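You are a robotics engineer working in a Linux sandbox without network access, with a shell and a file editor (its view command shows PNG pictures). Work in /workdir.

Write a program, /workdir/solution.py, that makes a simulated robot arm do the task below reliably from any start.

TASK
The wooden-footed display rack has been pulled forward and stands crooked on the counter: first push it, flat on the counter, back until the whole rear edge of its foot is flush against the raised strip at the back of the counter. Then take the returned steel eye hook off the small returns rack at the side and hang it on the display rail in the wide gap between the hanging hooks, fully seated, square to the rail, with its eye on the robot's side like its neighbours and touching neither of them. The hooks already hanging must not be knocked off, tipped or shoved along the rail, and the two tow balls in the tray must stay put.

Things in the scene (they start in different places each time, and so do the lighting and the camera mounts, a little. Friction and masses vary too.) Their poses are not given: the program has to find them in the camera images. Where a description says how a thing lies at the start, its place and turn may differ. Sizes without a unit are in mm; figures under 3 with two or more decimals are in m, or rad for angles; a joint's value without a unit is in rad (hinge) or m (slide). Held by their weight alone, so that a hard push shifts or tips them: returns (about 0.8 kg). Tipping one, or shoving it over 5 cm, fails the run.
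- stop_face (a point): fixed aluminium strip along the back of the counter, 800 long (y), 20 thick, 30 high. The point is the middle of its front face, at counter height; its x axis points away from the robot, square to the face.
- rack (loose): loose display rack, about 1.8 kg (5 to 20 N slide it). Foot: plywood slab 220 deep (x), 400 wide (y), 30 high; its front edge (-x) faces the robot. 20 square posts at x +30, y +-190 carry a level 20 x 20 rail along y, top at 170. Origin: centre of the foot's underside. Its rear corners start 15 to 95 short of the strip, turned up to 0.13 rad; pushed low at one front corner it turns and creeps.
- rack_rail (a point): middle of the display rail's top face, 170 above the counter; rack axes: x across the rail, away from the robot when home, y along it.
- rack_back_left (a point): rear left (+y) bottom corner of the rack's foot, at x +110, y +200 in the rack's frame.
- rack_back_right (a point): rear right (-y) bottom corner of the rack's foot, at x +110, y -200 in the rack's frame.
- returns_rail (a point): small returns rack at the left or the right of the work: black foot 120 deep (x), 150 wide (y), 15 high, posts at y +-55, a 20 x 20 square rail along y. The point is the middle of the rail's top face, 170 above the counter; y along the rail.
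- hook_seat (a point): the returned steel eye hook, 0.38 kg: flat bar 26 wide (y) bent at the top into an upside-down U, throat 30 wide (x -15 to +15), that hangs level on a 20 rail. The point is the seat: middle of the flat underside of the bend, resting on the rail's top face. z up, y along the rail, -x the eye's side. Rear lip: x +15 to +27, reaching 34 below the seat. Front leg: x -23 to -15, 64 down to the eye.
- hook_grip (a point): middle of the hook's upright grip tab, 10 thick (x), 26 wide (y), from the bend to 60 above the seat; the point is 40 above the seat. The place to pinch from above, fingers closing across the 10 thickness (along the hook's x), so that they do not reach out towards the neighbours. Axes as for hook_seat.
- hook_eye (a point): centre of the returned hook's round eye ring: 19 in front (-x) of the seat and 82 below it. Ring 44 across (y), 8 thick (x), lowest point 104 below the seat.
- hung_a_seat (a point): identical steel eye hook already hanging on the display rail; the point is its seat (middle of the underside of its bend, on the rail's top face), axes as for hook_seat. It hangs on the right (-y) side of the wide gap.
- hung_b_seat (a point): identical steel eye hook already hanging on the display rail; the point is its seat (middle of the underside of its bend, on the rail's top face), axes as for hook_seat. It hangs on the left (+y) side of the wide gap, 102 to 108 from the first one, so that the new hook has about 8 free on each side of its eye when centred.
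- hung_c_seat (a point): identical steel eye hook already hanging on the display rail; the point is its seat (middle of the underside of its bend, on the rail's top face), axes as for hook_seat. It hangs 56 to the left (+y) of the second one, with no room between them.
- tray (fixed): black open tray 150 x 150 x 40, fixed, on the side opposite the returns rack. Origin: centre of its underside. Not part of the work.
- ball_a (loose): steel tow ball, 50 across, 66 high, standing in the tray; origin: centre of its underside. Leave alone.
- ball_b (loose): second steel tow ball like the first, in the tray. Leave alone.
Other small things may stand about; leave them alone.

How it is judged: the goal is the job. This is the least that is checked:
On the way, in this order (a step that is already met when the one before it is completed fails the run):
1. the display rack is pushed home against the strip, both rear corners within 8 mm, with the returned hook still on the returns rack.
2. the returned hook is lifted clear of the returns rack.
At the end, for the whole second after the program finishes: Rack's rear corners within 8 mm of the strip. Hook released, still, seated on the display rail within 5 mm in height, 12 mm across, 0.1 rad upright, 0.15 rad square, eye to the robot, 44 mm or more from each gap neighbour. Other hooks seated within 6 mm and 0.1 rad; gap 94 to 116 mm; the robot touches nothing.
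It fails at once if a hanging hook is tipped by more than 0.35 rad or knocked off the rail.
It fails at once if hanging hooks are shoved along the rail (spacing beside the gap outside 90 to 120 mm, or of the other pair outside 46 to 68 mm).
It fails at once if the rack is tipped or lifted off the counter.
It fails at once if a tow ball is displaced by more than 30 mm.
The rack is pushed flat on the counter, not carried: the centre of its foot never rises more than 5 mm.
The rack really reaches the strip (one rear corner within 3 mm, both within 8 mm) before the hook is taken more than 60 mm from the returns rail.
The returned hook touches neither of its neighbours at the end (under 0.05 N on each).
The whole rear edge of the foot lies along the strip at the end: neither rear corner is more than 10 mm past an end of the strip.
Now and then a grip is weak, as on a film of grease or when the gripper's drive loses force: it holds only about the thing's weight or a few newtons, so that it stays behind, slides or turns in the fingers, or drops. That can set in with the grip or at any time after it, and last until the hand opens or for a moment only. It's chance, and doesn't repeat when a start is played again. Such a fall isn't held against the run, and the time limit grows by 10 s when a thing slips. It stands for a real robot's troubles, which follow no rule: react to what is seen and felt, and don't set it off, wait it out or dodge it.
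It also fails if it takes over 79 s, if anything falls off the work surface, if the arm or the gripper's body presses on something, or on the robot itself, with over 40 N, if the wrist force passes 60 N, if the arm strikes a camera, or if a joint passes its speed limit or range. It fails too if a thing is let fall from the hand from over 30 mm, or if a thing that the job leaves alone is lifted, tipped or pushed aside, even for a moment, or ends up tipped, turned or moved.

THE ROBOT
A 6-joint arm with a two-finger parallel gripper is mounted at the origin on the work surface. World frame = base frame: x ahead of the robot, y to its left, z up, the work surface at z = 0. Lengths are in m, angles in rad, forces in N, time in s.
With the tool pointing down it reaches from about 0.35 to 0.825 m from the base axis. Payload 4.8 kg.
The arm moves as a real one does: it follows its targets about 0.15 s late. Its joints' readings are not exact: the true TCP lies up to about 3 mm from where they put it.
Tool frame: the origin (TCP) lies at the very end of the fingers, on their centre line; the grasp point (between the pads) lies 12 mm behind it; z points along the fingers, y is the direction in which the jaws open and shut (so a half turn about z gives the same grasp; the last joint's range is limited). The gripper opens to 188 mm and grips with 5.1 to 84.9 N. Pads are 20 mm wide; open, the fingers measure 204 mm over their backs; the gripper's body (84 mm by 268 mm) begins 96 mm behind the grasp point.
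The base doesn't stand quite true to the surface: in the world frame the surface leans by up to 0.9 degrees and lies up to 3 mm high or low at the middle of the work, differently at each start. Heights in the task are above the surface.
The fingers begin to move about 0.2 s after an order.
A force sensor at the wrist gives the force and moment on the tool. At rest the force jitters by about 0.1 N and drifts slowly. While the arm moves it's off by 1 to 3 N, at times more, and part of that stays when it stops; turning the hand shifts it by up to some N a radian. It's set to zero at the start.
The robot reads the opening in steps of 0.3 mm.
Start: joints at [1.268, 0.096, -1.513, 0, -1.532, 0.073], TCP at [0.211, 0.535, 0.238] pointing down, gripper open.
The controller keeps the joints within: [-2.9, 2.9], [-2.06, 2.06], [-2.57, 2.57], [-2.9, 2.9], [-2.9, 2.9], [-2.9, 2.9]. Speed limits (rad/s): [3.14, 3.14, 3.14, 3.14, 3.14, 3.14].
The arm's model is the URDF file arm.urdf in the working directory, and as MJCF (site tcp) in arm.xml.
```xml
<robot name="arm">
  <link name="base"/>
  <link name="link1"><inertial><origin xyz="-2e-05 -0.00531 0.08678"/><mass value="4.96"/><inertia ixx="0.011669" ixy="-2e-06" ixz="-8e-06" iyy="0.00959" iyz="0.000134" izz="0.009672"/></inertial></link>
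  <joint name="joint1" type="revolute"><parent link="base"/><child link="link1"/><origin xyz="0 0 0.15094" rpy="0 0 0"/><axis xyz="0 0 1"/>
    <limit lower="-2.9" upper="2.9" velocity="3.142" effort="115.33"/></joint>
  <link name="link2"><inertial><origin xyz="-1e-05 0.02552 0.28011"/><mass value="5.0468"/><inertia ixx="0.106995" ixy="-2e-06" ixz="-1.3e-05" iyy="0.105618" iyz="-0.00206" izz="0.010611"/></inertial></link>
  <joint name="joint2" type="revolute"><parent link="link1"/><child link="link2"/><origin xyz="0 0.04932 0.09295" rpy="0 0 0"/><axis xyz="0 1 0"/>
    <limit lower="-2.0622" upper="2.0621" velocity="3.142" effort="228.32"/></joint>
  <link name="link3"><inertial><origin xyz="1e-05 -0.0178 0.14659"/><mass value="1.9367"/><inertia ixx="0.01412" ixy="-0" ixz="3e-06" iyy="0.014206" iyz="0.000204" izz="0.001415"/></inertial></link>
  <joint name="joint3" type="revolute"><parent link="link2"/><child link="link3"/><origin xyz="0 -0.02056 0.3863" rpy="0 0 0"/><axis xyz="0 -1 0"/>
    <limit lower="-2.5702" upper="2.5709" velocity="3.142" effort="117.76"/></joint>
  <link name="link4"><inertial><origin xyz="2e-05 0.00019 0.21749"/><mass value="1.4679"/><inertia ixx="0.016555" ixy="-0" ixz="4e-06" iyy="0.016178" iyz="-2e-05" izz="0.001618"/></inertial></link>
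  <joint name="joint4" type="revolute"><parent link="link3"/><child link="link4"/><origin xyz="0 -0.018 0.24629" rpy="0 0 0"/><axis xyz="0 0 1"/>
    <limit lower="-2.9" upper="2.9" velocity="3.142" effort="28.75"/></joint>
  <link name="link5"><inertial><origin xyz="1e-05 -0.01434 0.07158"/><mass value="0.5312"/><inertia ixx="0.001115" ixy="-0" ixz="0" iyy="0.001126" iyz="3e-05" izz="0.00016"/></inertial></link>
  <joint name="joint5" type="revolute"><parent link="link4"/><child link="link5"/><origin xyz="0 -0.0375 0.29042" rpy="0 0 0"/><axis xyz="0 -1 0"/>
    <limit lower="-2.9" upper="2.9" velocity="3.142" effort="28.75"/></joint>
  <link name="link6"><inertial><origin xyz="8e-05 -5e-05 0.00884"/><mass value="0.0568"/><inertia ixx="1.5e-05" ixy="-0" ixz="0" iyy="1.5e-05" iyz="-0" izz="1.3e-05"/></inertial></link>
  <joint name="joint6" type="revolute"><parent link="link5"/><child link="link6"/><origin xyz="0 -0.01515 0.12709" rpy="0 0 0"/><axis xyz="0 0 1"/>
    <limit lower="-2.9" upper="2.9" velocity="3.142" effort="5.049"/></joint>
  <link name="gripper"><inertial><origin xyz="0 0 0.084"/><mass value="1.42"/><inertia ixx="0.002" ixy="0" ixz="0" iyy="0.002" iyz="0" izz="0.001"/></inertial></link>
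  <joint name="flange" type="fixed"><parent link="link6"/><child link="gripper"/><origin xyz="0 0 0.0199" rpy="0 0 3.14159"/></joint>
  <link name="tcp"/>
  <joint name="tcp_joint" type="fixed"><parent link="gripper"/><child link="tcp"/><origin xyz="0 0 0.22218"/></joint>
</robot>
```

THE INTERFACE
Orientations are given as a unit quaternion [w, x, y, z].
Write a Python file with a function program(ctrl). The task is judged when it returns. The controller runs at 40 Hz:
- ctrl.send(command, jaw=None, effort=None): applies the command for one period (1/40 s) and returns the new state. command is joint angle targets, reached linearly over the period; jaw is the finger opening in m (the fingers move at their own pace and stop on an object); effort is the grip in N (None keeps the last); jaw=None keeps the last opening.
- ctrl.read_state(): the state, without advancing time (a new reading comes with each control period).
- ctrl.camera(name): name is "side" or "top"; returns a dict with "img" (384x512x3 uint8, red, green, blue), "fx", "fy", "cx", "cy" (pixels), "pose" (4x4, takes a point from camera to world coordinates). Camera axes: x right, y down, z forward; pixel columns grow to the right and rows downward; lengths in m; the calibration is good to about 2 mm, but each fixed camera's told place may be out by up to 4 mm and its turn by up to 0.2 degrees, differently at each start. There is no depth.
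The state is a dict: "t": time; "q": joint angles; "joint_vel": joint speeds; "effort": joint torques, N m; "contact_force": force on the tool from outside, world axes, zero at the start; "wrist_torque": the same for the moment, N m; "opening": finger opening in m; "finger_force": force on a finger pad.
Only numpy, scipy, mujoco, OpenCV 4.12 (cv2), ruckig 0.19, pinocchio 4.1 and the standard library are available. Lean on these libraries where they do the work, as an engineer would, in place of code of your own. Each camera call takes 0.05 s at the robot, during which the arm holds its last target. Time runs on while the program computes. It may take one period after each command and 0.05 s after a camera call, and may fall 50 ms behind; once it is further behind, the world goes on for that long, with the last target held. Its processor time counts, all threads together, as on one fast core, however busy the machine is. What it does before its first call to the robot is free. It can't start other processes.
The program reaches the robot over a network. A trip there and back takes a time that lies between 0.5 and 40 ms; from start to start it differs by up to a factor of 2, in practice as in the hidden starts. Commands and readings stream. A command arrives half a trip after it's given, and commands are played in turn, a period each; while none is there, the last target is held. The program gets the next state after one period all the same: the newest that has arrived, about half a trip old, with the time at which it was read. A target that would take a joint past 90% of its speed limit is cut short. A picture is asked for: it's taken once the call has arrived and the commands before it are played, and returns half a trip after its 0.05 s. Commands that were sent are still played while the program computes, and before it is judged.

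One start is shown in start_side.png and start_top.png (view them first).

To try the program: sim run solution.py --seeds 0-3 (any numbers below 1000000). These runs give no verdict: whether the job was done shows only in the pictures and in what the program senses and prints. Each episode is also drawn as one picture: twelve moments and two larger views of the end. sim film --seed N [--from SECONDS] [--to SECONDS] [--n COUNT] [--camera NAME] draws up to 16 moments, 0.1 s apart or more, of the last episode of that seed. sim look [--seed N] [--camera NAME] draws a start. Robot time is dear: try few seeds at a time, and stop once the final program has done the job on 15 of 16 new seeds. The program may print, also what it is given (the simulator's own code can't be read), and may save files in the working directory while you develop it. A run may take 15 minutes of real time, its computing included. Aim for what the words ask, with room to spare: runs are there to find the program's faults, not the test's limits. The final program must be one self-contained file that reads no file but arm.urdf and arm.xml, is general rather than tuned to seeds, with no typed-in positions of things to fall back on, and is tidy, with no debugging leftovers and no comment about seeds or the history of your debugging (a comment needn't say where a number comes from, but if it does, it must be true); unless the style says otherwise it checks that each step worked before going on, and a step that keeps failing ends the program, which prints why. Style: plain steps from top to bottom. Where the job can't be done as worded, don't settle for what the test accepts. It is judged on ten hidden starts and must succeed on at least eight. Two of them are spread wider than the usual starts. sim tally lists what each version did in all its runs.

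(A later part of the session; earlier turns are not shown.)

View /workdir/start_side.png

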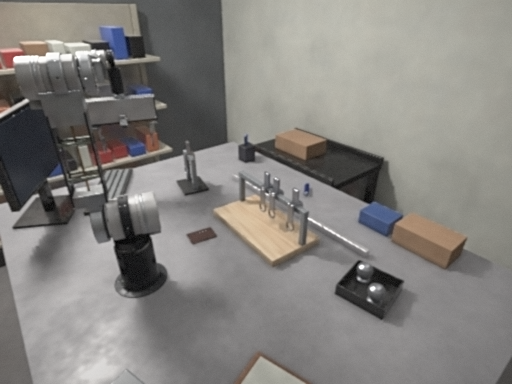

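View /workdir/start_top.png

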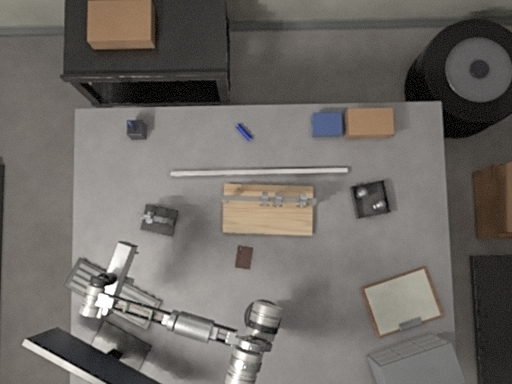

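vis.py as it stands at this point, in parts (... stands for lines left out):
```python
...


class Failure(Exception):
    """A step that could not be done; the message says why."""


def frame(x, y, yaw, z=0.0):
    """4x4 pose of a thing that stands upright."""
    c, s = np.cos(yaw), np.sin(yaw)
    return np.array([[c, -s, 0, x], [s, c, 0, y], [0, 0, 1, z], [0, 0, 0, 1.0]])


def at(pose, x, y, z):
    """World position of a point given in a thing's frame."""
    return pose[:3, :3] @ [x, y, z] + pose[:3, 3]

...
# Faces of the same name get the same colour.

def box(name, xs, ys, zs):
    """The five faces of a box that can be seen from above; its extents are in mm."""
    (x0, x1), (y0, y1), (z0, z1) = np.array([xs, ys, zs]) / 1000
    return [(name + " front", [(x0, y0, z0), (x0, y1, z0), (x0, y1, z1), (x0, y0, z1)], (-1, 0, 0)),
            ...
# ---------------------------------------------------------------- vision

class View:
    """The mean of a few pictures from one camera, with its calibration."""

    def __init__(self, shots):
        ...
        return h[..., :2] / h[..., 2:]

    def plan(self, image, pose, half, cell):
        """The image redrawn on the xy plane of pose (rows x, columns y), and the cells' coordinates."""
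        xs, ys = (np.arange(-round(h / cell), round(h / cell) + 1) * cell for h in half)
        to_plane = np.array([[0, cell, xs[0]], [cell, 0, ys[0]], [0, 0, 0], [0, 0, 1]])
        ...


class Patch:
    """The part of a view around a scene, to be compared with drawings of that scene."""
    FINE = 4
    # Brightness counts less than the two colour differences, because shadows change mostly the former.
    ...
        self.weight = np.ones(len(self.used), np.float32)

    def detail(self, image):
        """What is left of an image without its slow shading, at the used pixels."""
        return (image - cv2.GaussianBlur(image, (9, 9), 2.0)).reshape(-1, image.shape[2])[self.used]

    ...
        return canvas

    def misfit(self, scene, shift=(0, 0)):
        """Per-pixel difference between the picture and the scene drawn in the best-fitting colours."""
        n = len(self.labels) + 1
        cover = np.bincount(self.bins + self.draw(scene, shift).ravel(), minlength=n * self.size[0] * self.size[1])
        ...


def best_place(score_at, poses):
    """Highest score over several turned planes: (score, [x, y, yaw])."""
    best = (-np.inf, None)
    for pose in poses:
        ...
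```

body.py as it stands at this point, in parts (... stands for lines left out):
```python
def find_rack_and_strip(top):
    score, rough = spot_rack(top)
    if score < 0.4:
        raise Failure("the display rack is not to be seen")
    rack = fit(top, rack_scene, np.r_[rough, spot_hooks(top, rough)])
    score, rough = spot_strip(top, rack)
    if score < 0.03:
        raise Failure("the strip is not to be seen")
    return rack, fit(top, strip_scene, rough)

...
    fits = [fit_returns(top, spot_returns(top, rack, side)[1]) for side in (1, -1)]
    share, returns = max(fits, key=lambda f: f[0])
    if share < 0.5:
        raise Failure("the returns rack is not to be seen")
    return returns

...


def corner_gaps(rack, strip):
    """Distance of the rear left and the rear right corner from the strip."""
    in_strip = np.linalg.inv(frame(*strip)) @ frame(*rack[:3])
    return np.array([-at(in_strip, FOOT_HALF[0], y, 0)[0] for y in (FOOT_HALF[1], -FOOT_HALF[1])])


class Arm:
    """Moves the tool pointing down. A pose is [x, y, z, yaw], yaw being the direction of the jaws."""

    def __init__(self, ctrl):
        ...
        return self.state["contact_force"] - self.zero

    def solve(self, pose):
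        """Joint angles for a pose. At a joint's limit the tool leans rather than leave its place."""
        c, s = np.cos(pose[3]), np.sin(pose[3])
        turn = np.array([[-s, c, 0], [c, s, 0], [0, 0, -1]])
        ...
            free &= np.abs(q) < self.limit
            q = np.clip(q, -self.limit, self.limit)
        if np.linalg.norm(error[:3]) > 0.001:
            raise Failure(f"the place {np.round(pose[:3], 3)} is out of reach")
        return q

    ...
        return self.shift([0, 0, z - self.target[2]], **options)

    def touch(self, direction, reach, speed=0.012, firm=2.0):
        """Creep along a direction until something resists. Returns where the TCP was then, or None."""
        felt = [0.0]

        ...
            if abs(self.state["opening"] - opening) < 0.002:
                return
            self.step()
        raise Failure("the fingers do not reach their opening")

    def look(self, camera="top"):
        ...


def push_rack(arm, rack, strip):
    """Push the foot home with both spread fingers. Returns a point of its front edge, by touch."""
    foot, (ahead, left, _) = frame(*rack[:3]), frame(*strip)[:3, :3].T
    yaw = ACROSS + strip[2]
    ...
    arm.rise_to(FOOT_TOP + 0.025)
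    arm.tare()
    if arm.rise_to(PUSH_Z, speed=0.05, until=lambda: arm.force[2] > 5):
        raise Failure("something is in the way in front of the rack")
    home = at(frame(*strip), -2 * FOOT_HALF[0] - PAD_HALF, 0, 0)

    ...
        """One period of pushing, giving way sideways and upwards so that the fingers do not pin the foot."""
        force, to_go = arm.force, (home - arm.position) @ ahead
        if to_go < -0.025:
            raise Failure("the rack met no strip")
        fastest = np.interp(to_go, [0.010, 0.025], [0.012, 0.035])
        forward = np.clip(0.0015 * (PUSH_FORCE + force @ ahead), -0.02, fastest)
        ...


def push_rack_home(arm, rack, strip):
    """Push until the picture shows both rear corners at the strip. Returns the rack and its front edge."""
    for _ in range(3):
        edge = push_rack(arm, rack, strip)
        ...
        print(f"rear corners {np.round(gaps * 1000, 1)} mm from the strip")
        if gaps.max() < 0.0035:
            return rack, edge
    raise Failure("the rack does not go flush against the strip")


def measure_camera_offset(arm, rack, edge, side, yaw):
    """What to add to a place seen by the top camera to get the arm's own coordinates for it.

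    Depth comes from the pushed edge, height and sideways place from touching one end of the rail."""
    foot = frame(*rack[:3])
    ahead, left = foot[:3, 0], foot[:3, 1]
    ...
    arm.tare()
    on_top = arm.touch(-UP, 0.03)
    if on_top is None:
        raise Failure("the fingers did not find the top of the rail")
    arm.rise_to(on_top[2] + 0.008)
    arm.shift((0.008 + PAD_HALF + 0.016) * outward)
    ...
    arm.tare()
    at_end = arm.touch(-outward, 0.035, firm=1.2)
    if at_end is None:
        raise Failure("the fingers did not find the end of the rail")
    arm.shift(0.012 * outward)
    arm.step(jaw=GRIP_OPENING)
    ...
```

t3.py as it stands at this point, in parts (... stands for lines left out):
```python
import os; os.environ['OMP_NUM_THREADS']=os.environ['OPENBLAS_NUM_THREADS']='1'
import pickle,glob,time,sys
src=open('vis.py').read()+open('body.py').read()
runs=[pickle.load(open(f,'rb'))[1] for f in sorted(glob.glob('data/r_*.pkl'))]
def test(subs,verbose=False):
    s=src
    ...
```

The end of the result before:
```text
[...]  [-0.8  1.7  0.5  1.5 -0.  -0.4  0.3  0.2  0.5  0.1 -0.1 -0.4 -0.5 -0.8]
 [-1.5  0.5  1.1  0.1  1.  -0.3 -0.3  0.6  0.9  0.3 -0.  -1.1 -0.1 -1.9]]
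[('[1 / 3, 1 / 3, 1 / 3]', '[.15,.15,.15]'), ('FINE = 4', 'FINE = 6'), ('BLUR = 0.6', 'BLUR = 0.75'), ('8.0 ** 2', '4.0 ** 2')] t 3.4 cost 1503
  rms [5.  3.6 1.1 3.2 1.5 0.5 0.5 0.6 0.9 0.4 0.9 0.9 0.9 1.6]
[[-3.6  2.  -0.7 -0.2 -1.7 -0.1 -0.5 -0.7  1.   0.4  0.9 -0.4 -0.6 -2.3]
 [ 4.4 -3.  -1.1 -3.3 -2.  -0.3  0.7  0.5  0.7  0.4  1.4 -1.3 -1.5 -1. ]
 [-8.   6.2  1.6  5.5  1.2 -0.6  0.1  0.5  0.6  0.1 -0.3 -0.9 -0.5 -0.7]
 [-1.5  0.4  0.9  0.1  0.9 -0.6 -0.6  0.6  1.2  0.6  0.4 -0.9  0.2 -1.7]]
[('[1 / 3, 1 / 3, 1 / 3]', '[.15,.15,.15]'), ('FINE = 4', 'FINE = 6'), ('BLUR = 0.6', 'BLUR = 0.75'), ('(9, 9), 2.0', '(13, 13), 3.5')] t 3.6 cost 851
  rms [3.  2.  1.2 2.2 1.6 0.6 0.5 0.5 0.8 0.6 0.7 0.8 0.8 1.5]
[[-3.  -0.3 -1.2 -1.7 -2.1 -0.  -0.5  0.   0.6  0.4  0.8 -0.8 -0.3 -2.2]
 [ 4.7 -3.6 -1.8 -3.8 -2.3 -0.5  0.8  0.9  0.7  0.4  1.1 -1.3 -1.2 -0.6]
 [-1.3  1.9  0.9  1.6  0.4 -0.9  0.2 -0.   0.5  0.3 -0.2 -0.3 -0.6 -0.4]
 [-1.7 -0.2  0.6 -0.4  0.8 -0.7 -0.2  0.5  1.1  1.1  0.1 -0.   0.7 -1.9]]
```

```bash
cd /workdir; cat > t4.py <<'E'
from t3 import *
exec(src); np.set_printoptions(precision=1,suppress=True,linewidth=190)
ims=[]
for sh in runs:
    T=[c for n,_,c in sh if n=='top']; v=[View(T[i:i+3]) for i in range(0,len(T),3)]
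    r,st=find_rack_and_strip(v[0]); r1=fit(v[1],rack_scene,np.r_[spot_rack(v[1])[1],r[3:]])
    pose=frame(*r1[:3])@frame(.12,0,0,.03)
    for w in v[:2]:
        im=w.plan(w.img,pose,(.04,.46),.0005)[0][::-1,::-1,::-1].copy(); im=np.clip((im-60)*1.6,0,255).astype(np.uint8); im[60,::4]=im[100,::4]=(0,0,255); ims.append(im)
cv2.imwrite('/tmp/a.png',np.vstack(ims))
E
python t4.py
```

View /tmp/a.png

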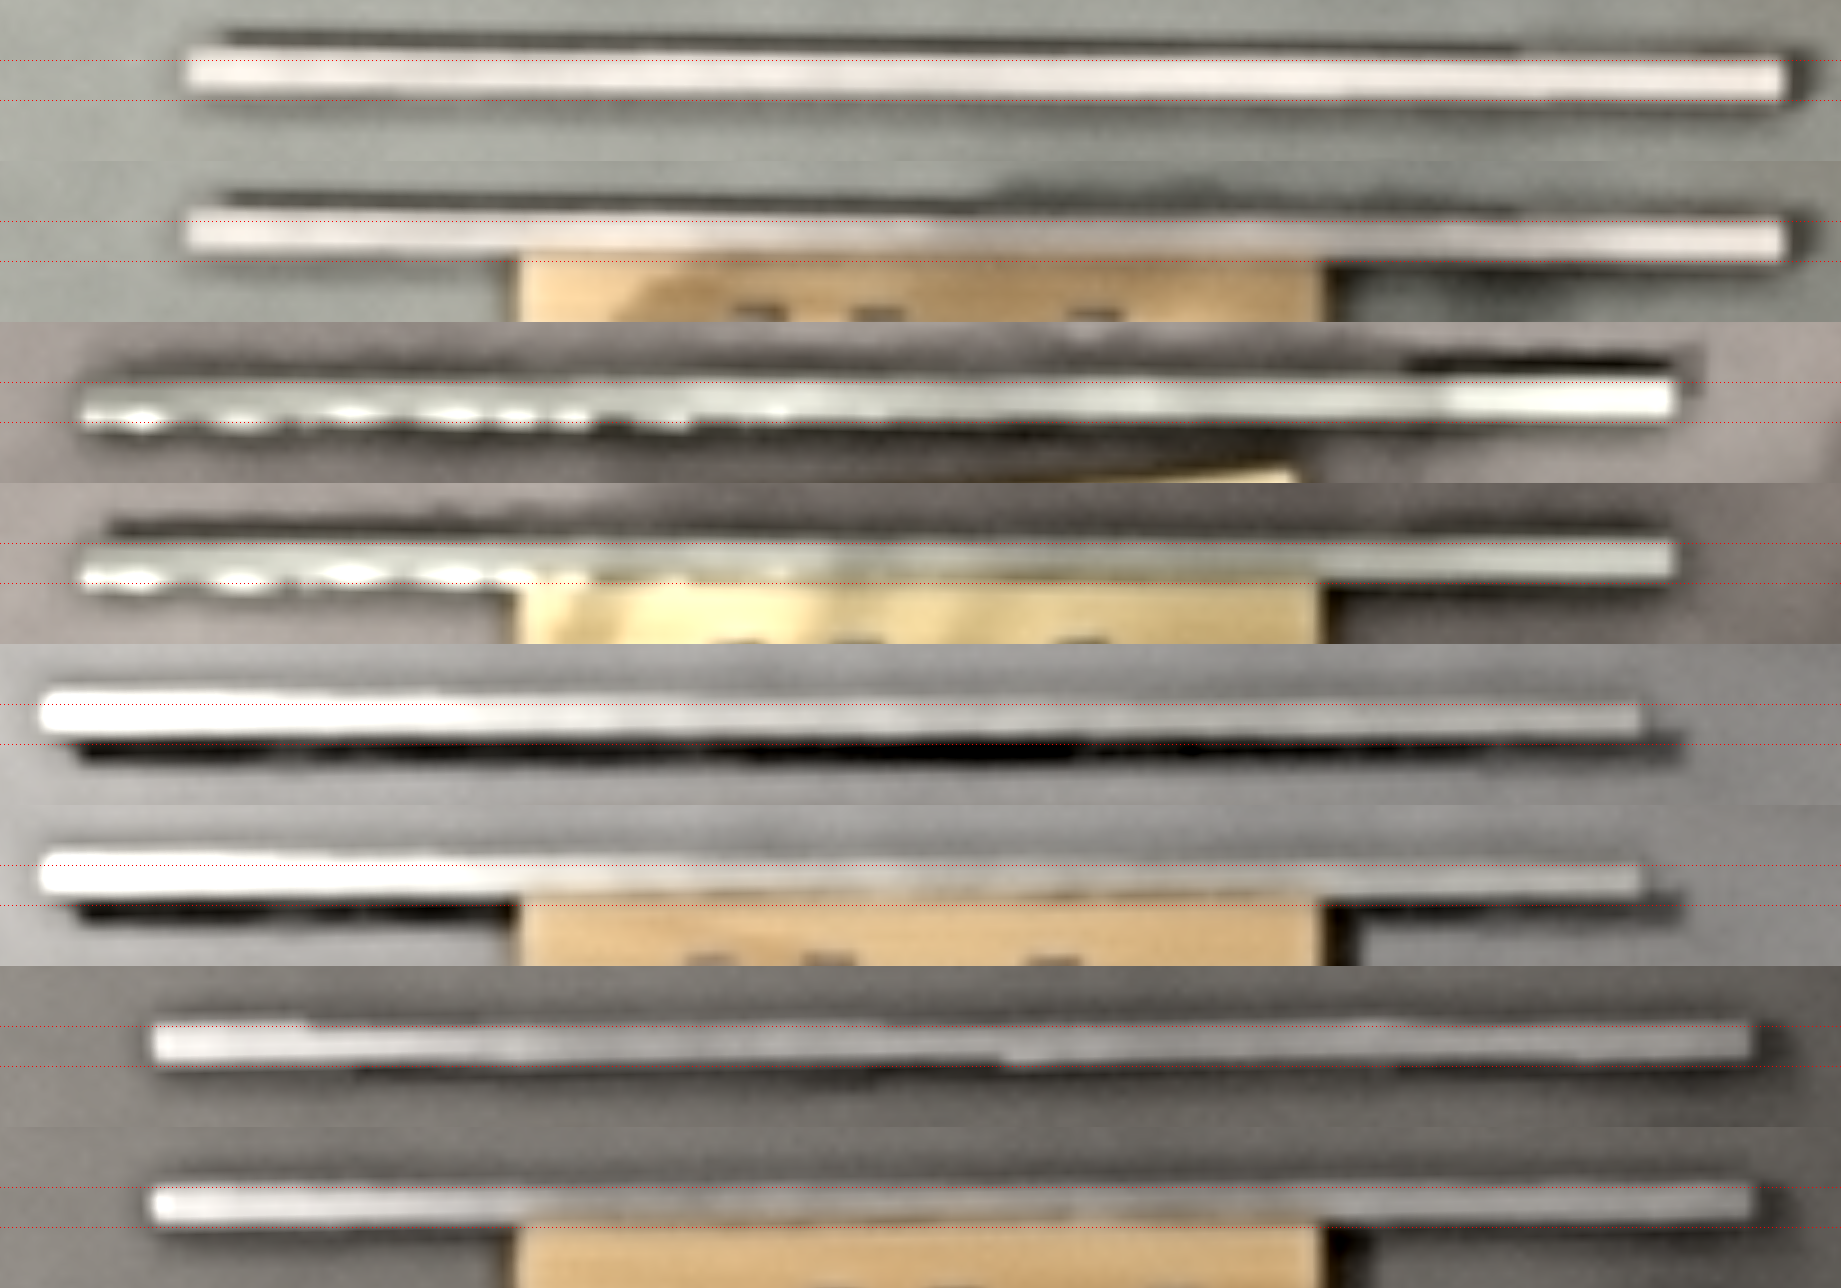

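```bash
cd /workdir; cat > solution.py <<'E'
"""Push the display rack home against the strip, then hang the returned hook in the wide gap.

Things are found by fitting drawings of their known shapes to the top camera's picture.
Touching the rack ties that camera to the arm. The steps are in run(), at the end.
"""
import cv2
import numpy as np
import pinocchio as pin
from ruckig import InputParameter, Ruckig, Trajectory
from scipy.interpolate import BPoly
from scipy.stats import theilslopes

cv2.setNumThreads(1)

# Sizes from the task description, in m.
FOOT_HALF_X, FOOT_HALF_Y, FOOT_TOP = 0.110, 0.200, 0.030
RAIL_X, RAIL_TOP = 0.030, 0.170
TAB = 0.010             # thickness of a hook's grip tab
PLAY = 0.005            # between the rail and each side of a hook's throat
OPEN = 0.188
PAD_HALF = 0.010
DT = 1 / 40
UP = np.array([0, 0, 1.0])


class Failure(Exception):
    """A step that could not be done; the message says why."""


def frame(x, y, yaw, z=0.0):
    """4x4 pose of a thing that stands upright."""
    c, s = np.cos(yaw), np.sin(yaw)
    return np.array([[c, -s, 0, x], [s, c, 0, y], [0, 0, 1, z], [0, 0, 0, 1.0]])


def at(pose, x, y, z):
    """World position of a point given in a thing's frame."""
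    return pose[:3, :3] @ [x, y, z] + pose[:3, 3]


# ---------------------------------------------------------------- shapes

class Shape:
    """Flat faces (name, corners, normal) in drawing order. Faces of one name share a colour."""

    def __init__(self, *parts):
        faces = sum(parts, [])
        self.names = [f[0] for f in faces]
        self.corners = np.array([f[1] for f in faces], float)
        self.normals = np.array([f[2] for f in faces], float)


def box(name, xs, ys, zs):
    """The five faces of a box that can be seen from above; its extents are in mm."""
    (x0, x1), (y0, y1), (z0, z1) = np.array([xs, ys, zs]) / 1000
    return [(name + " front", [(x0, y0, z0), (x0, y1, z0), (x0, y1, z1), (x0, y0, z1)], (-1, 0, 0)),
            (name + " back", [(x1, y0, z0), (x1, y1, z0), (x1, y1, z1), (x1, y0, z1)], (1, 0, 0)),
            (name + " right", [(x0, y0, z0), (x1, y0, z0), (x1, y0, z1), (x0, y0, z1)], (0, -1, 0)),
            (name + " left", [(x0, y1, z0), (x1, y1, z0), (x1, y1, z1), (x0, y1, z1)], (0, 1, 0)),
            (name + " top", [(x0, y0, z1), (x1, y0, z1), (x1, y1, z1), (x0, y1, z1)], (0, 0, 1))]


def eye_ring():
    turns = np.linspace(0, 2 * np.pi, 11)
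    return [("eye", [(x, r * np.cos(t), r * np.sin(t) - 0.082)
                     for r, t in ((0.015, a), (0.022, a), (0.022, b), (0.015, b))], (0, 0, 0))
            for x in (-0.017, -0.021) for a, b in zip(turns, turns[1:])]


def gantry(x, half, foot_top):
    return Shape(box("post", (x - 10, x + 10), (half - 20, half), (foot_top, 150)),
                 box("post", (x - 10, x + 10), (-half, 20 - half), (foot_top, 150)),
                 box("rail", (x - 10, x + 10), (-half, half), (150, 170)))


STRIP = Shape(*(box(f"strip {y}", (0, 20), (y, y + 200), (0, 30)) for y in range(-400, 400, 200)))
RACK_FOOT, RACK_GANTRY = Shape(box("foot", (-110, 110), (-200, 200), (0, 30))), gantry(30, 200, 30)
RETURNS_FOOT, RETURNS_GANTRY = Shape(box("foot", (-60, 60), (-75, 75), (0, 15))), gantry(0, 65, 15)
HOOK_LIP = Shape(box("lip", (15, 27), (-13, 13), (-34, 0)))
HOOK = Shape(eye_ring(), box("hook", (-23, -15), (-13, 13), (-64, 0)),
             box("hook", (-23, 27), (-13, 13), (0, 8)), box("tab", (-5, 5), (-13, 13), (8, 60)))


def stand_scene(p, foot, posts, rail_x):
    """A scene is a list of (shape, pose). p is x, y, yaw of a rack, then y of each hook on its rail."""
    base = frame(*p[:3])
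    hooks = [base @ frame(rail_x, y, 0, RAIL_TOP) for y in sorted(p[3:], reverse=True)]
    return [(foot, base)] + [(HOOK_LIP, h) for h in hooks] + [(posts, base)] + [(HOOK, h) for h in hooks]


def rack_scene(p):
    return stand_scene(p, RACK_FOOT, RACK_GANTRY, RAIL_X)


def returns_scene(p):
    return stand_scene(p, RETURNS_FOOT, RETURNS_GANTRY, 0)


# ---------------------------------------------------------------- fitting shapes to a picture

class View:
    """The mean of a few pictures from one camera, with its calibration."""

    def __init__(self, shots):
        c = shots[0]
        self.img = np.mean([s["img"] for s in shots], axis=0).astype(np.float32)
        self.grey = np.log(self.img.mean(axis=2) + 10)
        self.warmth = (self.img[..., 0] - self.img[..., 2]) / (self.img.sum(axis=2) + 30)
        self.eye = c["pose"][:3, 3]
        k = np.array([[c["fx"], 0, c["cx"]], [0, c["fy"], c["cy"]], [0, 0, 1]])
        self.matrix = k @ np.linalg.inv(c["pose"])[:3]

    def pixels(self, points):
        h = points @ self.matrix[:, :3].T + self.matrix[:, 3]
        return h[..., :2] / h[..., 2:]

    def plan(self, image, pose, half, cell):
        """The image redrawn on the xy plane of pose (rows x, columns y), and the cells' coordinates."""
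        xs, ys = (np.arange(-round(h / cell), round(h / cell) + 1) * cell for h in half)
        to_plane = np.array([[0, cell, xs[0]], [cell, 0, ys[0]], [0, 0, 0], [0, 0, 1]])
        warped = cv2.warpPerspective(image, self.matrix @ pose @ to_plane, (len(ys), len(xs)),
                                     flags=cv2.INTER_LINEAR | cv2.WARP_INVERSE_MAP,
                                     borderMode=cv2.BORDER_REPLICATE)
        return warped, xs, ys


class Patch:
    """The part of a view around a scene, to be compared with drawings of that scene."""
    FINE = 6            # drawing samples per pixel, each way
    MARGIN = 6          # pixels
    OUTLIER = 8.0       # grey levels
    # Brightness counts less than the two colour differences, because shadows change mostly the former.
    CHANNELS = np.array([[0.15, 0.15, 0.15], [1, 0, -1], [-0.5, 1, -0.5]], np.float32)

    def __init__(self, view, scene):
        self.view = view
        points = np.vstack([view.pixels(s.corners @ t[:3, :3].T + t[:3, 3]).reshape(-1, 2) for s, t in scene])
        self.low = np.maximum(points.min(axis=0).astype(int) - self.MARGIN, 0)
        high = points.max(axis=0).astype(int) + self.MARGIN + 1
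        crop = view.img[self.low[1]:high[1], self.low[0]:high[0]]
        self.size = crop.shape[:2]
        self.labels = {n: i + 1 for i, n in enumerate(sorted({n for s, _ in scene for n in s.names}))}
        outline = self.draw(scene)[::self.FINE, ::self.FINE].copy()
        self.used = np.flatnonzero(cv2.dilate(outline, np.ones((9, 9), np.uint8)))
        self.target = self.detail(crop @ self.CHANNELS.T * (120 / np.median(crop)))
        rows, cols = np.indices(np.array(self.size) * self.FINE) // self.FINE
        self.bins = ((rows * self.size[1] + cols) * (len(self.labels) + 1)).ravel()
        self.weight = np.ones(len(self.used), np.float32)

    def detail(self, image):
        """What is left of an image without its slow shading, at the used pixels."""
        return (image - cv2.GaussianBlur(image, (13, 13), 3.5)).reshape(-1, image.shape[2])[self.used]

    def draw(self, scene):
        canvas = np.zeros(np.array(self.size) * self.FINE, np.uint8)
        for shape, pose in scene:
            corners = shape.corners @ pose[:3, :3].T + pose[:3, 3]
            facing = np.sum(shape.normals @ pose[:3, :3].T * (self.view.eye - corners[:, 0]), axis=1) >= 0
            fine = (self.view.pixels(corners) - self.low + 0.5) * self.FINE - 0.5
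            polygons = np.round(fine * 16).astype(np.int32)
            for i in np.flatnonzero(facing):
                cv2.fillConvexPoly(canvas, polygons[i], self.labels[shape.names[i]], shift=4)
        return canvas

    def misfit(self, scene):
        """Per-pixel difference between the picture and the scene drawn in the best-fitting colours."""
        n = len(self.labels)
        cover = np.bincount(self.bins + self.draw(scene).ravel(), minlength=(n + 1) * self.size[0] * self.size[1])
        cover = cover.astype(np.float32).reshape(*self.size, n + 1)[..., 1:] / self.FINE ** 2
        basis = self.detail(cv2.GaussianBlur(cover, (3, 3), 0.75))
        weighted = basis.T * self.weight
        colours = np.linalg.solve(weighted @ basis + 0.02 * np.eye(n, dtype=np.float32), weighted @ self.target)
        return self.target - basis @ colours

    def unexplained(self, scene):
        """The share of the picture's detail that the scene does not account for."""
        return np.sum(self.misfit(scene) ** 2) / np.sum(self.target ** 2)

    def refine(self, scene_of, guess):
        """The scene parameters (x, y, yaw, ...) near the guess whose drawing matches best.

        Gauss-Newton with wide differences, since a drawing changes in small jumps. Each round
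        plays down the pixels left unexplained: glints, shadow edges and other things."""
        def residual(q):
            return (self.misfit(scene_of(q)) * np.sqrt(self.weight)[:, None]).ravel()

        p = np.array(guess, float)
        step = np.full(len(p), 0.0015)
        step[2] = 0.012
        for _ in range(4):
            slope = np.column_stack([residual(p + d) - residual(p - d) for d in np.diag(step)]) / 2
            for _ in range(2):
                p -= step * np.clip(np.linalg.lstsq(slope, residual(p), rcond=None)[0], -2, 2)
            self.weight = 1 / (1 + np.sum(self.misfit(scene_of(p)) ** 2, axis=1) / self.OUTLIER ** 2)
        return p


# ---------------------------------------------------------------- finding things

CELL = 0.004


def block_mean(plan, dx, dy, cell=CELL):
    return cv2.blur(plan, (2 * round(dy / cell / 2) + 1, 2 * round(dx / cell / 2) + 1))


def best_place(score_at, poses):
    """Highest score over several turned planes: (score, [x, y, yaw])."""
    places = []
    for pose in poses:
        score, xs, ys = score_at(pose)
        i, j = np.unravel_index(np.argmax(score), score.shape)
        places.append((score[i, j], [*at(pose, xs[i], ys[j], 0)[:2], np.arctan2(pose[1, 0], pose[0, 0])]))
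    return max(places)


def spot_rack(top):
    """Rough pose of the rack: a wood-coloured rectangle of the foot's size within the arm's reach."""
    wood = np.clip((top.warmth - np.median(top.warmth)) / 0.08, 0, 1)

    def score_at(pose):
        plan, xs, ys = top.plan(wood, pose, (0.40, 0.80), CELL)
        return 2 * block_mean(plan, 0.22, 0.40) - 1.3 * block_mean(plan, 0.26, 0.44), xs, ys

    score, place = best_place(score_at, [frame(0.58, 0, yaw, FOOT_TOP) for yaw in np.arange(-0.4, 0.41, 0.02)])
    if score < 0.35:
        raise Failure("the display rack is not to be seen")
    return place


def steel_profile(top, rack):
    """Along the rail, how much a hook-wide band beside it lacks the wood's colour."""
    plan, xs, ys = top.plan(top.warmth, frame(*rack[:3]) @ frame(RAIL_X, 0, 0, RAIL_TOP), (0.024, 0.18), 0.002)
    band = plan[np.abs(xs) > 0.013].mean(axis=0, keepdims=True)
    return ys, np.percentile(band, 80) - block_mean(band, 0, 0.024, 0.002)[0]


def find_rack(top):
    """x, y, yaw of the rack and y of its three hooks, from right to left."""
    rough = spot_rack(top)
    ys, steel = steel_profile(top, rough)
    spacing = np.array([0, 0.105, 0.161])
    first = max(ys[ys + spacing[2] < ys[-1]], key=lambda y: np.interp(y + spacing, ys, steel).sum())
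    guess = np.r_[rough, first + spacing]
    rack = Patch(top, rack_scene(guess)).refine(rack_scene, guess)
    if np.abs(np.diff(rack[3:]) - np.diff(spacing)).max() > 0.010:
        raise Failure("the hanging hooks are not to be made out")
    return rack


def refit_rack(top, guess, strip):
    """The rack fitted again when it stands at the strip."""
    def scene_of(p):
        return [(STRIP, frame(*strip))] + rack_scene(p)

    return Patch(top, scene_of(guess)).refine(scene_of, guess)


def find_strip(top, rack):
    """x, y, yaw of the strip's front face: a long bright line behind the rack."""
    def score_at(pose):
        plan, xs, ys = top.plan(top.grey, pose, (0.11, 0.65), CELL)
        line = block_mean(plan, 0.012, 0)
        ridge = np.clip(line - np.maximum(np.roll(line, 5, axis=0), np.roll(line, -5, axis=0)), -0.1, 0.1)
        return block_mean(ridge, 0.008, 0.80)[5:-5, 90:-90], xs[5:-5], ys[90:-90]

    behind = at(frame(*rack[:3]), 0.20, 0, 0)
    turns = rack[2] + np.arange(-0.25, 0.251, 0.01)
    score, rough = best_place(score_at, [frame(*behind[:2], yaw, FOOT_TOP) for yaw in turns])
    if score < 0.03:
        raise Failure("the strip is not to be seen")

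    # Its centre line runs midway between the steepest rise and the steepest fall in brightness.
    plan, xs, ys = top.plan(top.grey, frame(*rough, FOOT_TOP), (0.022, 0.36), 0.001)
    slope = np.gradient(cv2.GaussianBlur(plan, (0, 0), sigmaX=10, sigmaY=2), axis=0)[:, ::10]
    middle = (xs[slope.argmax(axis=0)] + xs[slope.argmin(axis=0)]) / 2
    turn, shift = theilslopes(middle, ys[::10], method="joint")[:2]
    return np.r_[at(frame(*rough), shift - 0.010, 0, 0)[:2], rough[2] - turn]


def spot_returns(top, centre, half):
    """Rough pose of the returns rack around a point: a dark foot with a lighter rail above it."""
    def score_at(pose):
        plan, xs, ys = top.plan(top.grey, pose, (half + 0.1,) * 2, CELL)
        high = top.plan(top.grey, pose @ frame(0, 0, 0, RAIL_TOP - 0.015), (half + 0.1,) * 2, CELL)[0]
        edges = [np.roll(image, sign * (n + 2), axis) - np.roll(image, sign * (n - 2), axis)
                 for image, n, axis in ((block_mean(plan, 0.008, 0.13), 15, 0), (block_mean(plan, 0.10, 0.008), 19, 1))
                 for sign in (-1, 1)]
        rail = block_mean(high, 0.012, 0.11)
        ridge = rail - (np.roll(rail, 6, axis=0) + np.roll(rail, -6, axis=0)) / 2
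        score = np.mean(edges, axis=0) + np.min(edges, axis=0) + ridge
        return score[25:-25, 25:-25], xs[25:-25], ys[25:-25]

    return best_place(score_at, [frame(*centre[:2], yaw, 0.015) for yaw in np.arange(-0.7, 0.71, 0.05)])[1]


def fit_returns(top, rough):
    """x, y, yaw of the returns rack and y of its hook; and the unexplained share with and without the hook."""
    patch = Patch(top, returns_scene([*rough, 0]))
    hook = min(np.arange(-0.03, 0.031, 0.005), key=lambda y: patch.unexplained(returns_scene([*rough, y])))
    returns = patch.refine(returns_scene, [*rough, hook])
    return returns, patch.unexplained(returns_scene(returns)), patch.unexplained(returns_scene(returns[:3]))


def find_returns(top, rack):
    """The returns rack is on one side of the work and the tray on the other: take the better fit."""
    sides = [at(frame(*rack[:3]), 0, y, 0) for y in (0.5, -0.5)]
    returns, with_hook, without = min((fit_returns(top, spot_returns(top, c, 0.26)) for c in sides),
                                      key=lambda f: f[1])
    if with_hook > 0.4:
        raise Failure("the returns rack is not to be seen")
    return returns


def corner_gaps(rack, strip):
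    """Distance of the rear left and the rear right corner from the strip."""
    in_strip = np.linalg.inv(frame(*strip)) @ frame(*rack[:3])
    return np.array([-at(in_strip, FOOT_HALF_X, y, 0)[0] for y in (FOOT_HALF_Y, -FOOT_HALF_Y)])


def find_hook_in_gap(top, rack, strip):
    """The rack with a fourth hook, the one in the gap; None if the gap is empty."""
    ys, steel = steel_profile(top, rack)
    gap = (ys > rack[3] + 0.034) & (ys < rack[4] - 0.034)
    if steel[gap].max() < 0.6 * np.interp(rack[3:6], ys, steel).mean():
        return None
    return refit_rack(top, np.r_[rack[:6], ys[gap][steel[gap].argmax()]], strip)


# ---------------------------------------------------------------- the arm

class Arm:
    """Moves the tool pointing down. A pose is [x, y, z, yaw], yaw being the direction of the jaws."""

    def __init__(self, ctrl):
        self.ctrl = ctrl
        self.model = pin.buildModelFromUrdf("arm.urdf")
        self.data = self.model.createData()
        self.tcp = self.model.getFrameId("tcp")
        self.limit = self.model.upperPositionLimit - 0.03
        self.state = ctrl.read_state()
        self.q = np.array(self.state["q"])
        tool = self.placement(self.q)
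        self.target = np.r_[tool.translation, np.arctan2(tool.rotation[1, 1], tool.rotation[0, 1])]
        self.zero = np.zeros(3)

    def placement(self, q):
        pin.forwardKinematics(self.model, self.data, np.asarray(q))
        return pin.updateFramePlacement(self.model, self.data, self.tcp)

    @property
    def position(self):
        return self.placement(self.state["q"]).translation.copy()

    @property
    def force(self):
        return self.state["contact_force"] - self.zero

    def solve(self, pose):
        """Joint angles for a pose. At a joint's limit the tool leans rather than leave its place."""
        c, s = np.cos(pose[3]), np.sin(pose[3])
        turn = np.array([[-s, c, 0], [c, s, 0], [0, 0, -1]])
        weight = np.array([1, 1, 1, 0.03, 0.03, 0.03])
        q, free = self.q.copy(), np.ones(6, bool)
        for _ in range(6):
            tool = self.placement(q)
            error = weight * np.r_[pose[:3] - tool.translation, pin.log3(turn @ tool.rotation.T)]
            jac = pin.computeFrameJacobian(self.model, self.data, q, self.tcp, pin.LOCAL_WORLD_ALIGNED)
            q[free] += np.linalg.lstsq(weight[:, None] * jac[:, free], error, rcond=None)[0]
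            free &= np.abs(q) < self.limit
            q = np.clip(q, -self.limit, self.limit)
        if np.linalg.norm(error[:3]) > 0.001:
            raise Failure(f"the place {np.round(pose[:3], 3)} is out of reach")
        return q

    def step(self, pose=None, jaw=None, effort=None):
        if pose is not None:
            self.q, self.target = self.solve(pose), np.array(pose)
        self.state = self.ctrl.send(self.q, jaw, effort)

    def wait(self, seconds):
        """Hold still; returns the mean force of the last fifth of a second."""
        readings = []
        for _ in range(round(seconds / DT)):
            self.step()
            readings.append(self.force)
        return np.mean(readings[-8:], axis=0)

    def tare(self):
        self.zero = self.zero + self.wait(0.5)

    def move(self, goal, via=(), speed=0.5, accel=1.2, until=None):
        """Go to a pose, straight or on a curve drawn towards the via poses. True if cut short by until()."""
        curve = BPoly(np.array([self.target, *via, goal])[:, None], [0, 1])
        poses = curve(np.linspace(0, 1, 200))
        steps = np.diff(poses, axis=0)
        lengths = np.maximum(np.linalg.norm(steps[:, :3], axis=1), 0.25 * np.abs(steps[:, 3])) + 1e-9
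        along = np.r_[0, np.cumsum(lengths)]
        plan, timing = InputParameter(1), Trajectory(1)
        plan.current_position, plan.target_position = [0], [along[-1]]
        plan.max_velocity, plan.max_acceleration, plan.max_jerk = [speed], [accel], [8 * accel]
        Ruckig(1).calculate(plan, timing)
        for t in np.arange(DT, timing.duration + DT, DT):
            done = timing.at_time(min(t, timing.duration))[0][0]
            self.step(curve(np.interp(done, along, np.linspace(0, 1, 200))))
            if until and until():
                return True
        return False

    def shift(self, way, **options):
        return self.move(self.target + np.r_[way, 0], **options)

    def go_to_height(self, z, **options):
        return self.shift((z - self.target[2]) * UP, **options)

    def touch(self, direction, reach, speed, firm):
        """Creep along a direction until something resists. Returns where the TCP was then, or None."""
        felt = [0.0]

        def resisted():
            felt.append(-self.force @ direction)
            return min(felt[-2:]) > firm

        return self.position if self.shift(direction * reach, speed=speed, accel=0.2, until=resisted) else None

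    def set_jaw(self, opening):
        self.step(jaw=opening)
        for _ in range(round(2.0 / DT)):
            if abs(self.state["opening"] - opening) < 0.002:
                return
            self.step()
        raise Failure("the fingers do not reach their opening")

    def look(self):
        self.wait(0.2)
        view = View([self.ctrl.camera("top") for _ in range(3)])
        self.state = self.ctrl.read_state()
        return view


# ---------------------------------------------------------------- the steps

ACROSS = -np.pi / 2     # jaws along y
TRAVEL_Z = 0.27         # the fingertips clear the hooks' tabs
LOOKOUT_X = 0.32        # the arm hides neither rack from the top camera
PUSH_Z = 0.015
PUSH_FORCE = 30.0
GRIP_Z = 0.022          # fingertips above the hook's seat
GRIP_FORCE = 60.0
GRIP_OPENING = 0.044
HOVER = 0.072           # the lip clears the rail even if the tab has slid in the fingers


def look_from_front(arm, rack):
    arm.move([LOOKOUT_X, rack[1], TRAVEL_Z, arm.target[3]])
    return arm.look()


def push_rack(arm, rack, strip):
    """Push the foot home with both spread fingers. Returns a point of its front edge, by touch."""
    ahead, left, _ = frame(*strip)[:3, :3].T
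    yaw = ACROSS + strip[2]
    standoff = PAD_HALF + 0.020 + OPEN / 2 * abs(np.sin(rack[2] - strip[2]))
    start = at(frame(*rack[:3]), -FOOT_HALF_X, 0, 0) - standoff * ahead
    home = at(frame(*strip), -2 * FOOT_HALF_X - PAD_HALF, 0, 0)
    arm.step(jaw=OPEN)
    arm.move([*start[:2], TRAVEL_Z, yaw])
    arm.go_to_height(FOOT_TOP + 0.02)
    arm.tare()
    if arm.go_to_height(PUSH_Z, speed=0.04, until=lambda: arm.force[2] > 5):
        raise Failure("something is in the way in front of the rack")

    def press(wanted, turn_rate=0.0):
        """One period of pushing, giving way sideways and upwards so as not to pin or lift the foot."""
        force, to_go = arm.force, (home - arm.position) @ ahead
        if to_go < -0.025:
            raise Failure("the rack met no strip")
        fastest = np.interp(to_go, [0.010, 0.025], [0.012, 0.035])
        velocity = np.clip(0.0015 * (wanted + force @ ahead), -0.012, fastest) * ahead
        if force @ ahead < -3:
            velocity += 0.0006 * (force @ left) * left + 0.0008 * (force[2] - 2) * UP
            # Loaded along x, the arm sags; the target's height makes up for that as the load changes.
            if wanted < PUSH_FORCE:
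                velocity += 0.6 * (velocity @ ahead) * UP
        arm.step(arm.target + DT * np.r_[velocity, turn_rate])

    def press_until(wanted, reached):
        deadline = arm.state["t"] + 12
        while not reached(-arm.force @ ahead):
            if arm.state["t"] > deadline:
                raise Failure("the pushing force did not settle")
            press(wanted)

    press_until(PUSH_FORCE, lambda force: force > PUSH_FORCE - 3)
    # Leaning on each finger in turn brings home whichever corner lags.
    for turn, seconds in ((0.04, 0.5), (0, 0.3), (-0.08, 0.8), (0, 0.3), (0.04, 0.4)):
        for _ in range(round(seconds / DT)):
            press(PUSH_FORCE, turn / seconds)
    press_until(0.0, lambda force: force < 8)
    edge = arm.position + PAD_HALF * ahead
    arm.move([*(edge - 0.035 * ahead)[:2], PUSH_Z + 0.005, yaw], speed=0.1)
    arm.go_to_height(FOOT_TOP + 0.04)
    return edge


def push_rack_home(arm, rack, strip):
    """Push until the picture shows both rear corners at the strip. Returns the rack and its front edge."""
    for _ in range(3):
        edge = push_rack(arm, rack, strip)
        arm.step(jaw=0.0)
        top = look_from_front(arm, rack)
        rack = refit_rack(top, np.r_[spot_rack(top), rack[3:]], strip)
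        gaps = corner_gaps(rack, strip)
        print(f"Pushed: the rear corners look {np.round(gaps * 1000, 1)} mm from the strip.")
        if gaps.max() < 0.0045:
            return rack, edge
    raise Failure("the rack does not go flush against the strip")


def measure_camera_offset(arm, rack, edge, side, yaw):
    """What to add to a place seen by the top camera to get the arm's own coordinates for it.

    Depth comes from the pushed edge, height and sideways place from touching one end of the rail."""
    foot = frame(*rack[:3])
    ahead, outward = foot[:3, 0], side * foot[:3, 1]
    depth = (edge - at(foot, -FOOT_HALF_X, 0, 0)) @ ahead * ahead
    end = at(foot, RAIL_X, side * FOOT_HALF_Y, RAIL_TOP) + depth

    arm.set_jaw(0.0)
    arm.move([*(end - 0.008 * outward)[:2], TRAVEL_Z, yaw])
    arm.go_to_height(RAIL_TOP + 0.014)
    arm.tare()
    on_top = arm.touch(-UP, 0.03, speed=0.012, firm=2.0)
    if on_top is None:
        raise Failure("the fingers did not find the top of the rail")
    arm.go_to_height(on_top[2] + 0.008)
    arm.shift((0.008 + PAD_HALF + 0.016) * outward)
    arm.go_to_height(on_top[2] - 0.012)
    arm.tare()
    at_end = arm.touch(-outward, 0.035, speed=0.010, firm=1.5)
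    if at_end is None:
        raise Failure("the fingers did not find the end of the rail")
    arm.shift(0.012 * outward)
    arm.step(jaw=GRIP_OPENING)
    arm.go_to_height(TRAVEL_Z)
    return depth + ((at_end - end) @ outward - PAD_HALF) * outward + (on_top[2] - RAIL_TOP) * UP


def holding(arm):
    return abs(arm.state["opening"] - TAB) < 0.004


def take_hook(arm, seat, yaw):
    """Pinch the tab of the hook with the given seat and raise it a little. Returns whether it came along."""
    arm.set_jaw(GRIP_OPENING)
    arm.move([*seat[:2], TRAVEL_Z, yaw])
    arm.go_to_height(seat[2] + 0.072)
    arm.tare()
    if arm.go_to_height(seat[2] + GRIP_Z, speed=0.04, until=lambda: arm.force[2] > 4):
        print("The fingers came down on the hook.")
        return False
    arm.tare()
    for opening in np.linspace(GRIP_OPENING, 0, 20):
        arm.step(jaw=opening, effort=GRIP_FORCE)
    arm.wait(0.25)
    if not holding(arm):
        print("The fingers did not close on the tab.")
        return False
    arm.shift(0.008 * UP, speed=0.04, accel=0.4)
    weight = -arm.wait(0.4)[2]
    print("DBG weight", weight)
    if weight < 2.0 or not holding(arm):
        print("The hook stayed behind.")
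        arm.go_to_height(seat[2] + GRIP_Z + 0.002, speed=0.04, accel=0.4)
        return False
    return True


def carry_hook(arm, seat, ahead, yaw):
    """Lift the hook off the returns rack and bring it over the seat from the front. Returns whether it is still held."""
    def lost():
        return not holding(arm)

    if arm.shift(0.135 * UP, speed=0.25, accel=0.6, until=lost):
        return False
    goal = np.r_[seat + (GRIP_Z + HOVER) * UP, yaw]
    front = goal - np.r_[0.13 * ahead, 0]
    midway = np.r_[(arm.target[:2] + front[:2]) / 2, arm.target[2], yaw]
    return not arm.move(goal, via=[midway, front], speed=0.4, accel=0.8, until=lost)


def seat_hook(arm, seat, ahead):
    """Lower the hook until it rests on the rail. Returns whether it got there in the fingers."""
    def lower():
        """Height of the hand above where it is expected when the hook is seated."""
        expected = seat[2] + GRIP_Z
        if arm.target[2] > expected + 0.012:
            if arm.go_to_height(expected + 0.008, speed=0.04, accel=0.4, until=lambda: arm.force[2] > 3):
                return arm.position[2] - expected
        contact = arm.touch(-UP, arm.target[2] - expected + 0.016, speed=0.015, firm=2.5)
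        return None if contact is None else contact[2] - expected

    arm.tare()
    early = lower()
    print("DBG early", early, arm.force)
    if early is not None and early > 0.015 and holding(arm):
        # Either the lip has landed on the rail or the tab has slid. Feeling for the rail's front settles it.
        print(f"The hook met something {early * 1000:.0f} mm early.")
        arm.go_to_height(arm.position[2] + 0.005, speed=0.05)
        arm.tare()
        contact = arm.touch(ahead, 0.02, speed=0.010, firm=1.5)
        if contact is None:
            return False
        arm.shift(((contact - arm.target[:3]) @ ahead - PLAY) * ahead)
        arm.wait(0.3)
        early = lower()
    return early is not None and holding(arm)


def let_go(arm):
    arm.set_jaw(GRIP_OPENING)
    arm.go_to_height(max(TRAVEL_Z, arm.target[2]), speed=0.25)


def run(arm):
    # 1. Turn the hand out of the picture and find the rack, the strip and the returned hook.
    arm.move([*arm.target[:2], TRAVEL_Z, ACROSS])
    top = arm.look()
    rack = find_rack(top)
    strip = find_strip(top, rack)
    returns = find_returns(top, rack)
    side = np.sign(returns[1] - rack[1])
    along = 0.0 if side > 0 else -np.pi  # jaws along x, the way round that keeps the last joint in range
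    print("DBG", rack, strip, returns)

    # 2. Push the rack home.
    rack, edge = push_rack_home(arm, rack, strip)

    # 3. Tie the camera to the arm by touch, at the rail's end away from the returns rack.
    offset = measure_camera_offset(arm, rack, edge, -side, along + rack[2])
    print("DBG off", offset, arm.state["t"])
    if np.abs(offset).max() > 0.02:
        raise Failure("the camera and the fingers disagree about where the rack is")

    # 4. Take the hook, hang it and look. If it slipped or hangs off centre, take it again from where it is.
    foot = frame(*rack[:3])
    ahead, yaw = foot[:3, 0], along + rack[2]
    hung = None
    for _ in range(4):
        middle = (rack[3] + rack[4]) / 2
        seat = at(foot, RAIL_X, middle, RAIL_TOP) + offset + 0.002 * ahead
        if hung is None:
            hook = at(frame(*returns[:3]), 0, returns[3], RAIL_TOP) + offset
            held = take_hook(arm, hook, along + returns[2]) and carry_hook(arm, seat, ahead, yaw)
        else:
            error = hung[6] - (hung[3] + hung[4]) / 2
            held = take_hook(arm, seat + error * foot[:3, 1], yaw)
            held = held and not arm.shift(-error * foot[:3, 1], speed=0.03)
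        if not (held and seat_hook(arm, seat, ahead)):
            print("The hook was not set down as planned; looking for it.")
        let_go(arm)

        top = look_from_front(arm, rack)
        hung = find_hook_in_gap(top, rack, strip)
        if hung is None:
            returns, with_hook, without = fit_returns(top, spot_returns(top, returns, 0.04))
            print("DBG returns", returns, with_hook, without)
            if with_hook > 0.7 * without:
                raise Failure("the hook has dropped and hangs on neither rail")
            continue
        room = np.array([hung[6] - hung[3], hung[4] - hung[6]])
        print(f"Hung: {np.round(room * 1000, 1)} mm from its neighbours' seats.", "DBG", corner_gaps(hung, strip))
        if corner_gaps(hung, strip).max() > 0.006:
            raise Failure("the rack has come away from the strip")
        if room.min() > 0.0475:
            print("Done.")
            return
    raise Failure("the hook could not be hung in the middle of the gap")


def program(ctrl):
    try:
        run(Arm(ctrl))
    except Failure as failure:
        print("Stopped:", failure)
E
cat > t5.py <<'E'
import os; os.environ['OMP_NUM_THREADS']=os.environ['OPENBLAS_NUM_THREADS']='1'
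import pickle,glob,time
from solution import *
np.set_printoptions(precision=3,suppress=True,linewidth=190)
for f in sorted(glob.glob('data/s*.pkl')):
    top=View(pickle.load(open(f,'rb'))['top']); r=find_rack(top); st=find_strip(top,r)
    fs=[fit_returns(top,spot_returns(top,at(frame(*r[:3]),0,y,0),.26)) for y in (.5,-.5)]
    ys,s=steel_profile(top,r); gap=(ys>r[3]+.034)&(ys<r[4]-.034)
    print(f,np.diff(r[3:])*1000,st,np.array([x[1:] for x in fs]).ravel(),s[gap].max()/np.interp(r[3:6],ys,s).mean())
for f in sorted(glob.glob('data/r_*.pkl')):
    T=[c for n,_,c in pickle.load(open(f,'rb'))[1] if n=='top']; v=[View(T[i:i+3]) for i in range(0,len(T),3)]
    r=find_rack(v[0]); st=find_strip(v[0],r); re=find_returns(v[0],r); t=time.time(); r1=refit_rack(v[1],np.r_[spot_rack(v[1]),r[3:]],st); t=time.time()-t; h=find_hook_in_gap(v[-1],r1,st)
    ys,s=steel_profile(v[-1],r1); gap=(ys>r[3]+.034)&(ys<r[4]-.034)
    print(f,corner_gaps(r1,st)*1000,corner_gaps(h,st)*1000,s[gap].max()/np.interp(r[3:6],ys,s).mean(),np.array([fit_returns(w,spot_returns(w,re,.04))[1:] for w in v]).ravel(),t)
E
python t5.py
```

```text
data/s0.pkl [101.521  55.108] [ 0.706 -0.036 -0.005] [0.138 0.472 0.714 0.778] 0.006930853435413491
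data/s1.pkl [104.825  55.083] [0.675 0.122 0.003] [0.76  0.881 0.214 0.494] 0.06689951321107127
data/s10.pkl [104.406  55.703] [ 0.714 -0.014 -0.001] [0.151 0.514 0.837 0.939] 0.11293187171511695
data/s11.pkl [104.729  54.984] [0.65  0.094 0.002] [0.097 0.424 0.647 0.852] 0.04621130926258869
data/s12.pkl [106.862  55.018] [ 0.708 -0.08   0.   ] [0.827 0.846 0.122 0.453] 0.065472361681467
data/s13.pkl [102.565  55.587] [0.662 0.072 0.003] [0.71  0.755 0.174 0.478] 0.07179006941550349
data/s14.pkl [106.693  54.975] [ 0.667 -0.089 -0.   ] [0.108 0.617 0.723 0.854] 0.07253261302014039
data/s2.pkl [104.43   55.763] [ 0.701 -0.022 -0.001] [0.155 0.446 0.679 0.802] 0.05344091719644351
data/s4.pkl [101.899  55.926] [ 0.634 -0.075 -0.001] [0.832 0.894 0.163 0.464] 0.033370721677826086
data/s5.pkl [106.844  55.366] [0.684 0.08  0.003] [0.145 0.393 0.679 0.868] 0.04747065397398423
data/s6.pkl [102.993  57.029] [0.622 0.104 0.001] [0.2   0.435 0.651 0.809] -0.03403543228833128
data/s7.pkl [103.586  56.429] [ 0.723 -0.063 -0.   ] [0.659 0.822 0.149 0.416] 0.13705081042208778
data/s8.pkl [103.575  55.837] [ 0.722  0.019 -0.   ] [0.814 0.812 0.142 0.504] -0.1598889104624661
data/s9.pkl [103.217  55.857] [ 0.688 -0.041 -0.005] [0.134 0.44  0.678 0.73 ] 0.025627333024378
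data/r_12536.pkl [ 1.52  -0.113] [ 0.696 -0.906] 1.0051987273410323 [0.136 0.478 0.138 0.462 0.144 0.117] 0.3798189163208008
data/r_37649.pkl [-2.182 -0.846] [-2.393 -1.405] 1.0323436287754955 [0.204 0.493 0.171 0.466 0.142 0.098] 0.3829770088195801
data/r_48550.pkl [2.173 1.431] [1.875 0.941] 1.114101884474676 [0.155 0.452 0.154 0.449 0.197 0.164] 0.3843574523925781
data/r_93331.pkl [0.504 1.192] [0.319 1.319] 1.0965058627130322 [0.168 0.465 0.162 0.44  0.122 0.094] 0.35705995559692383
```

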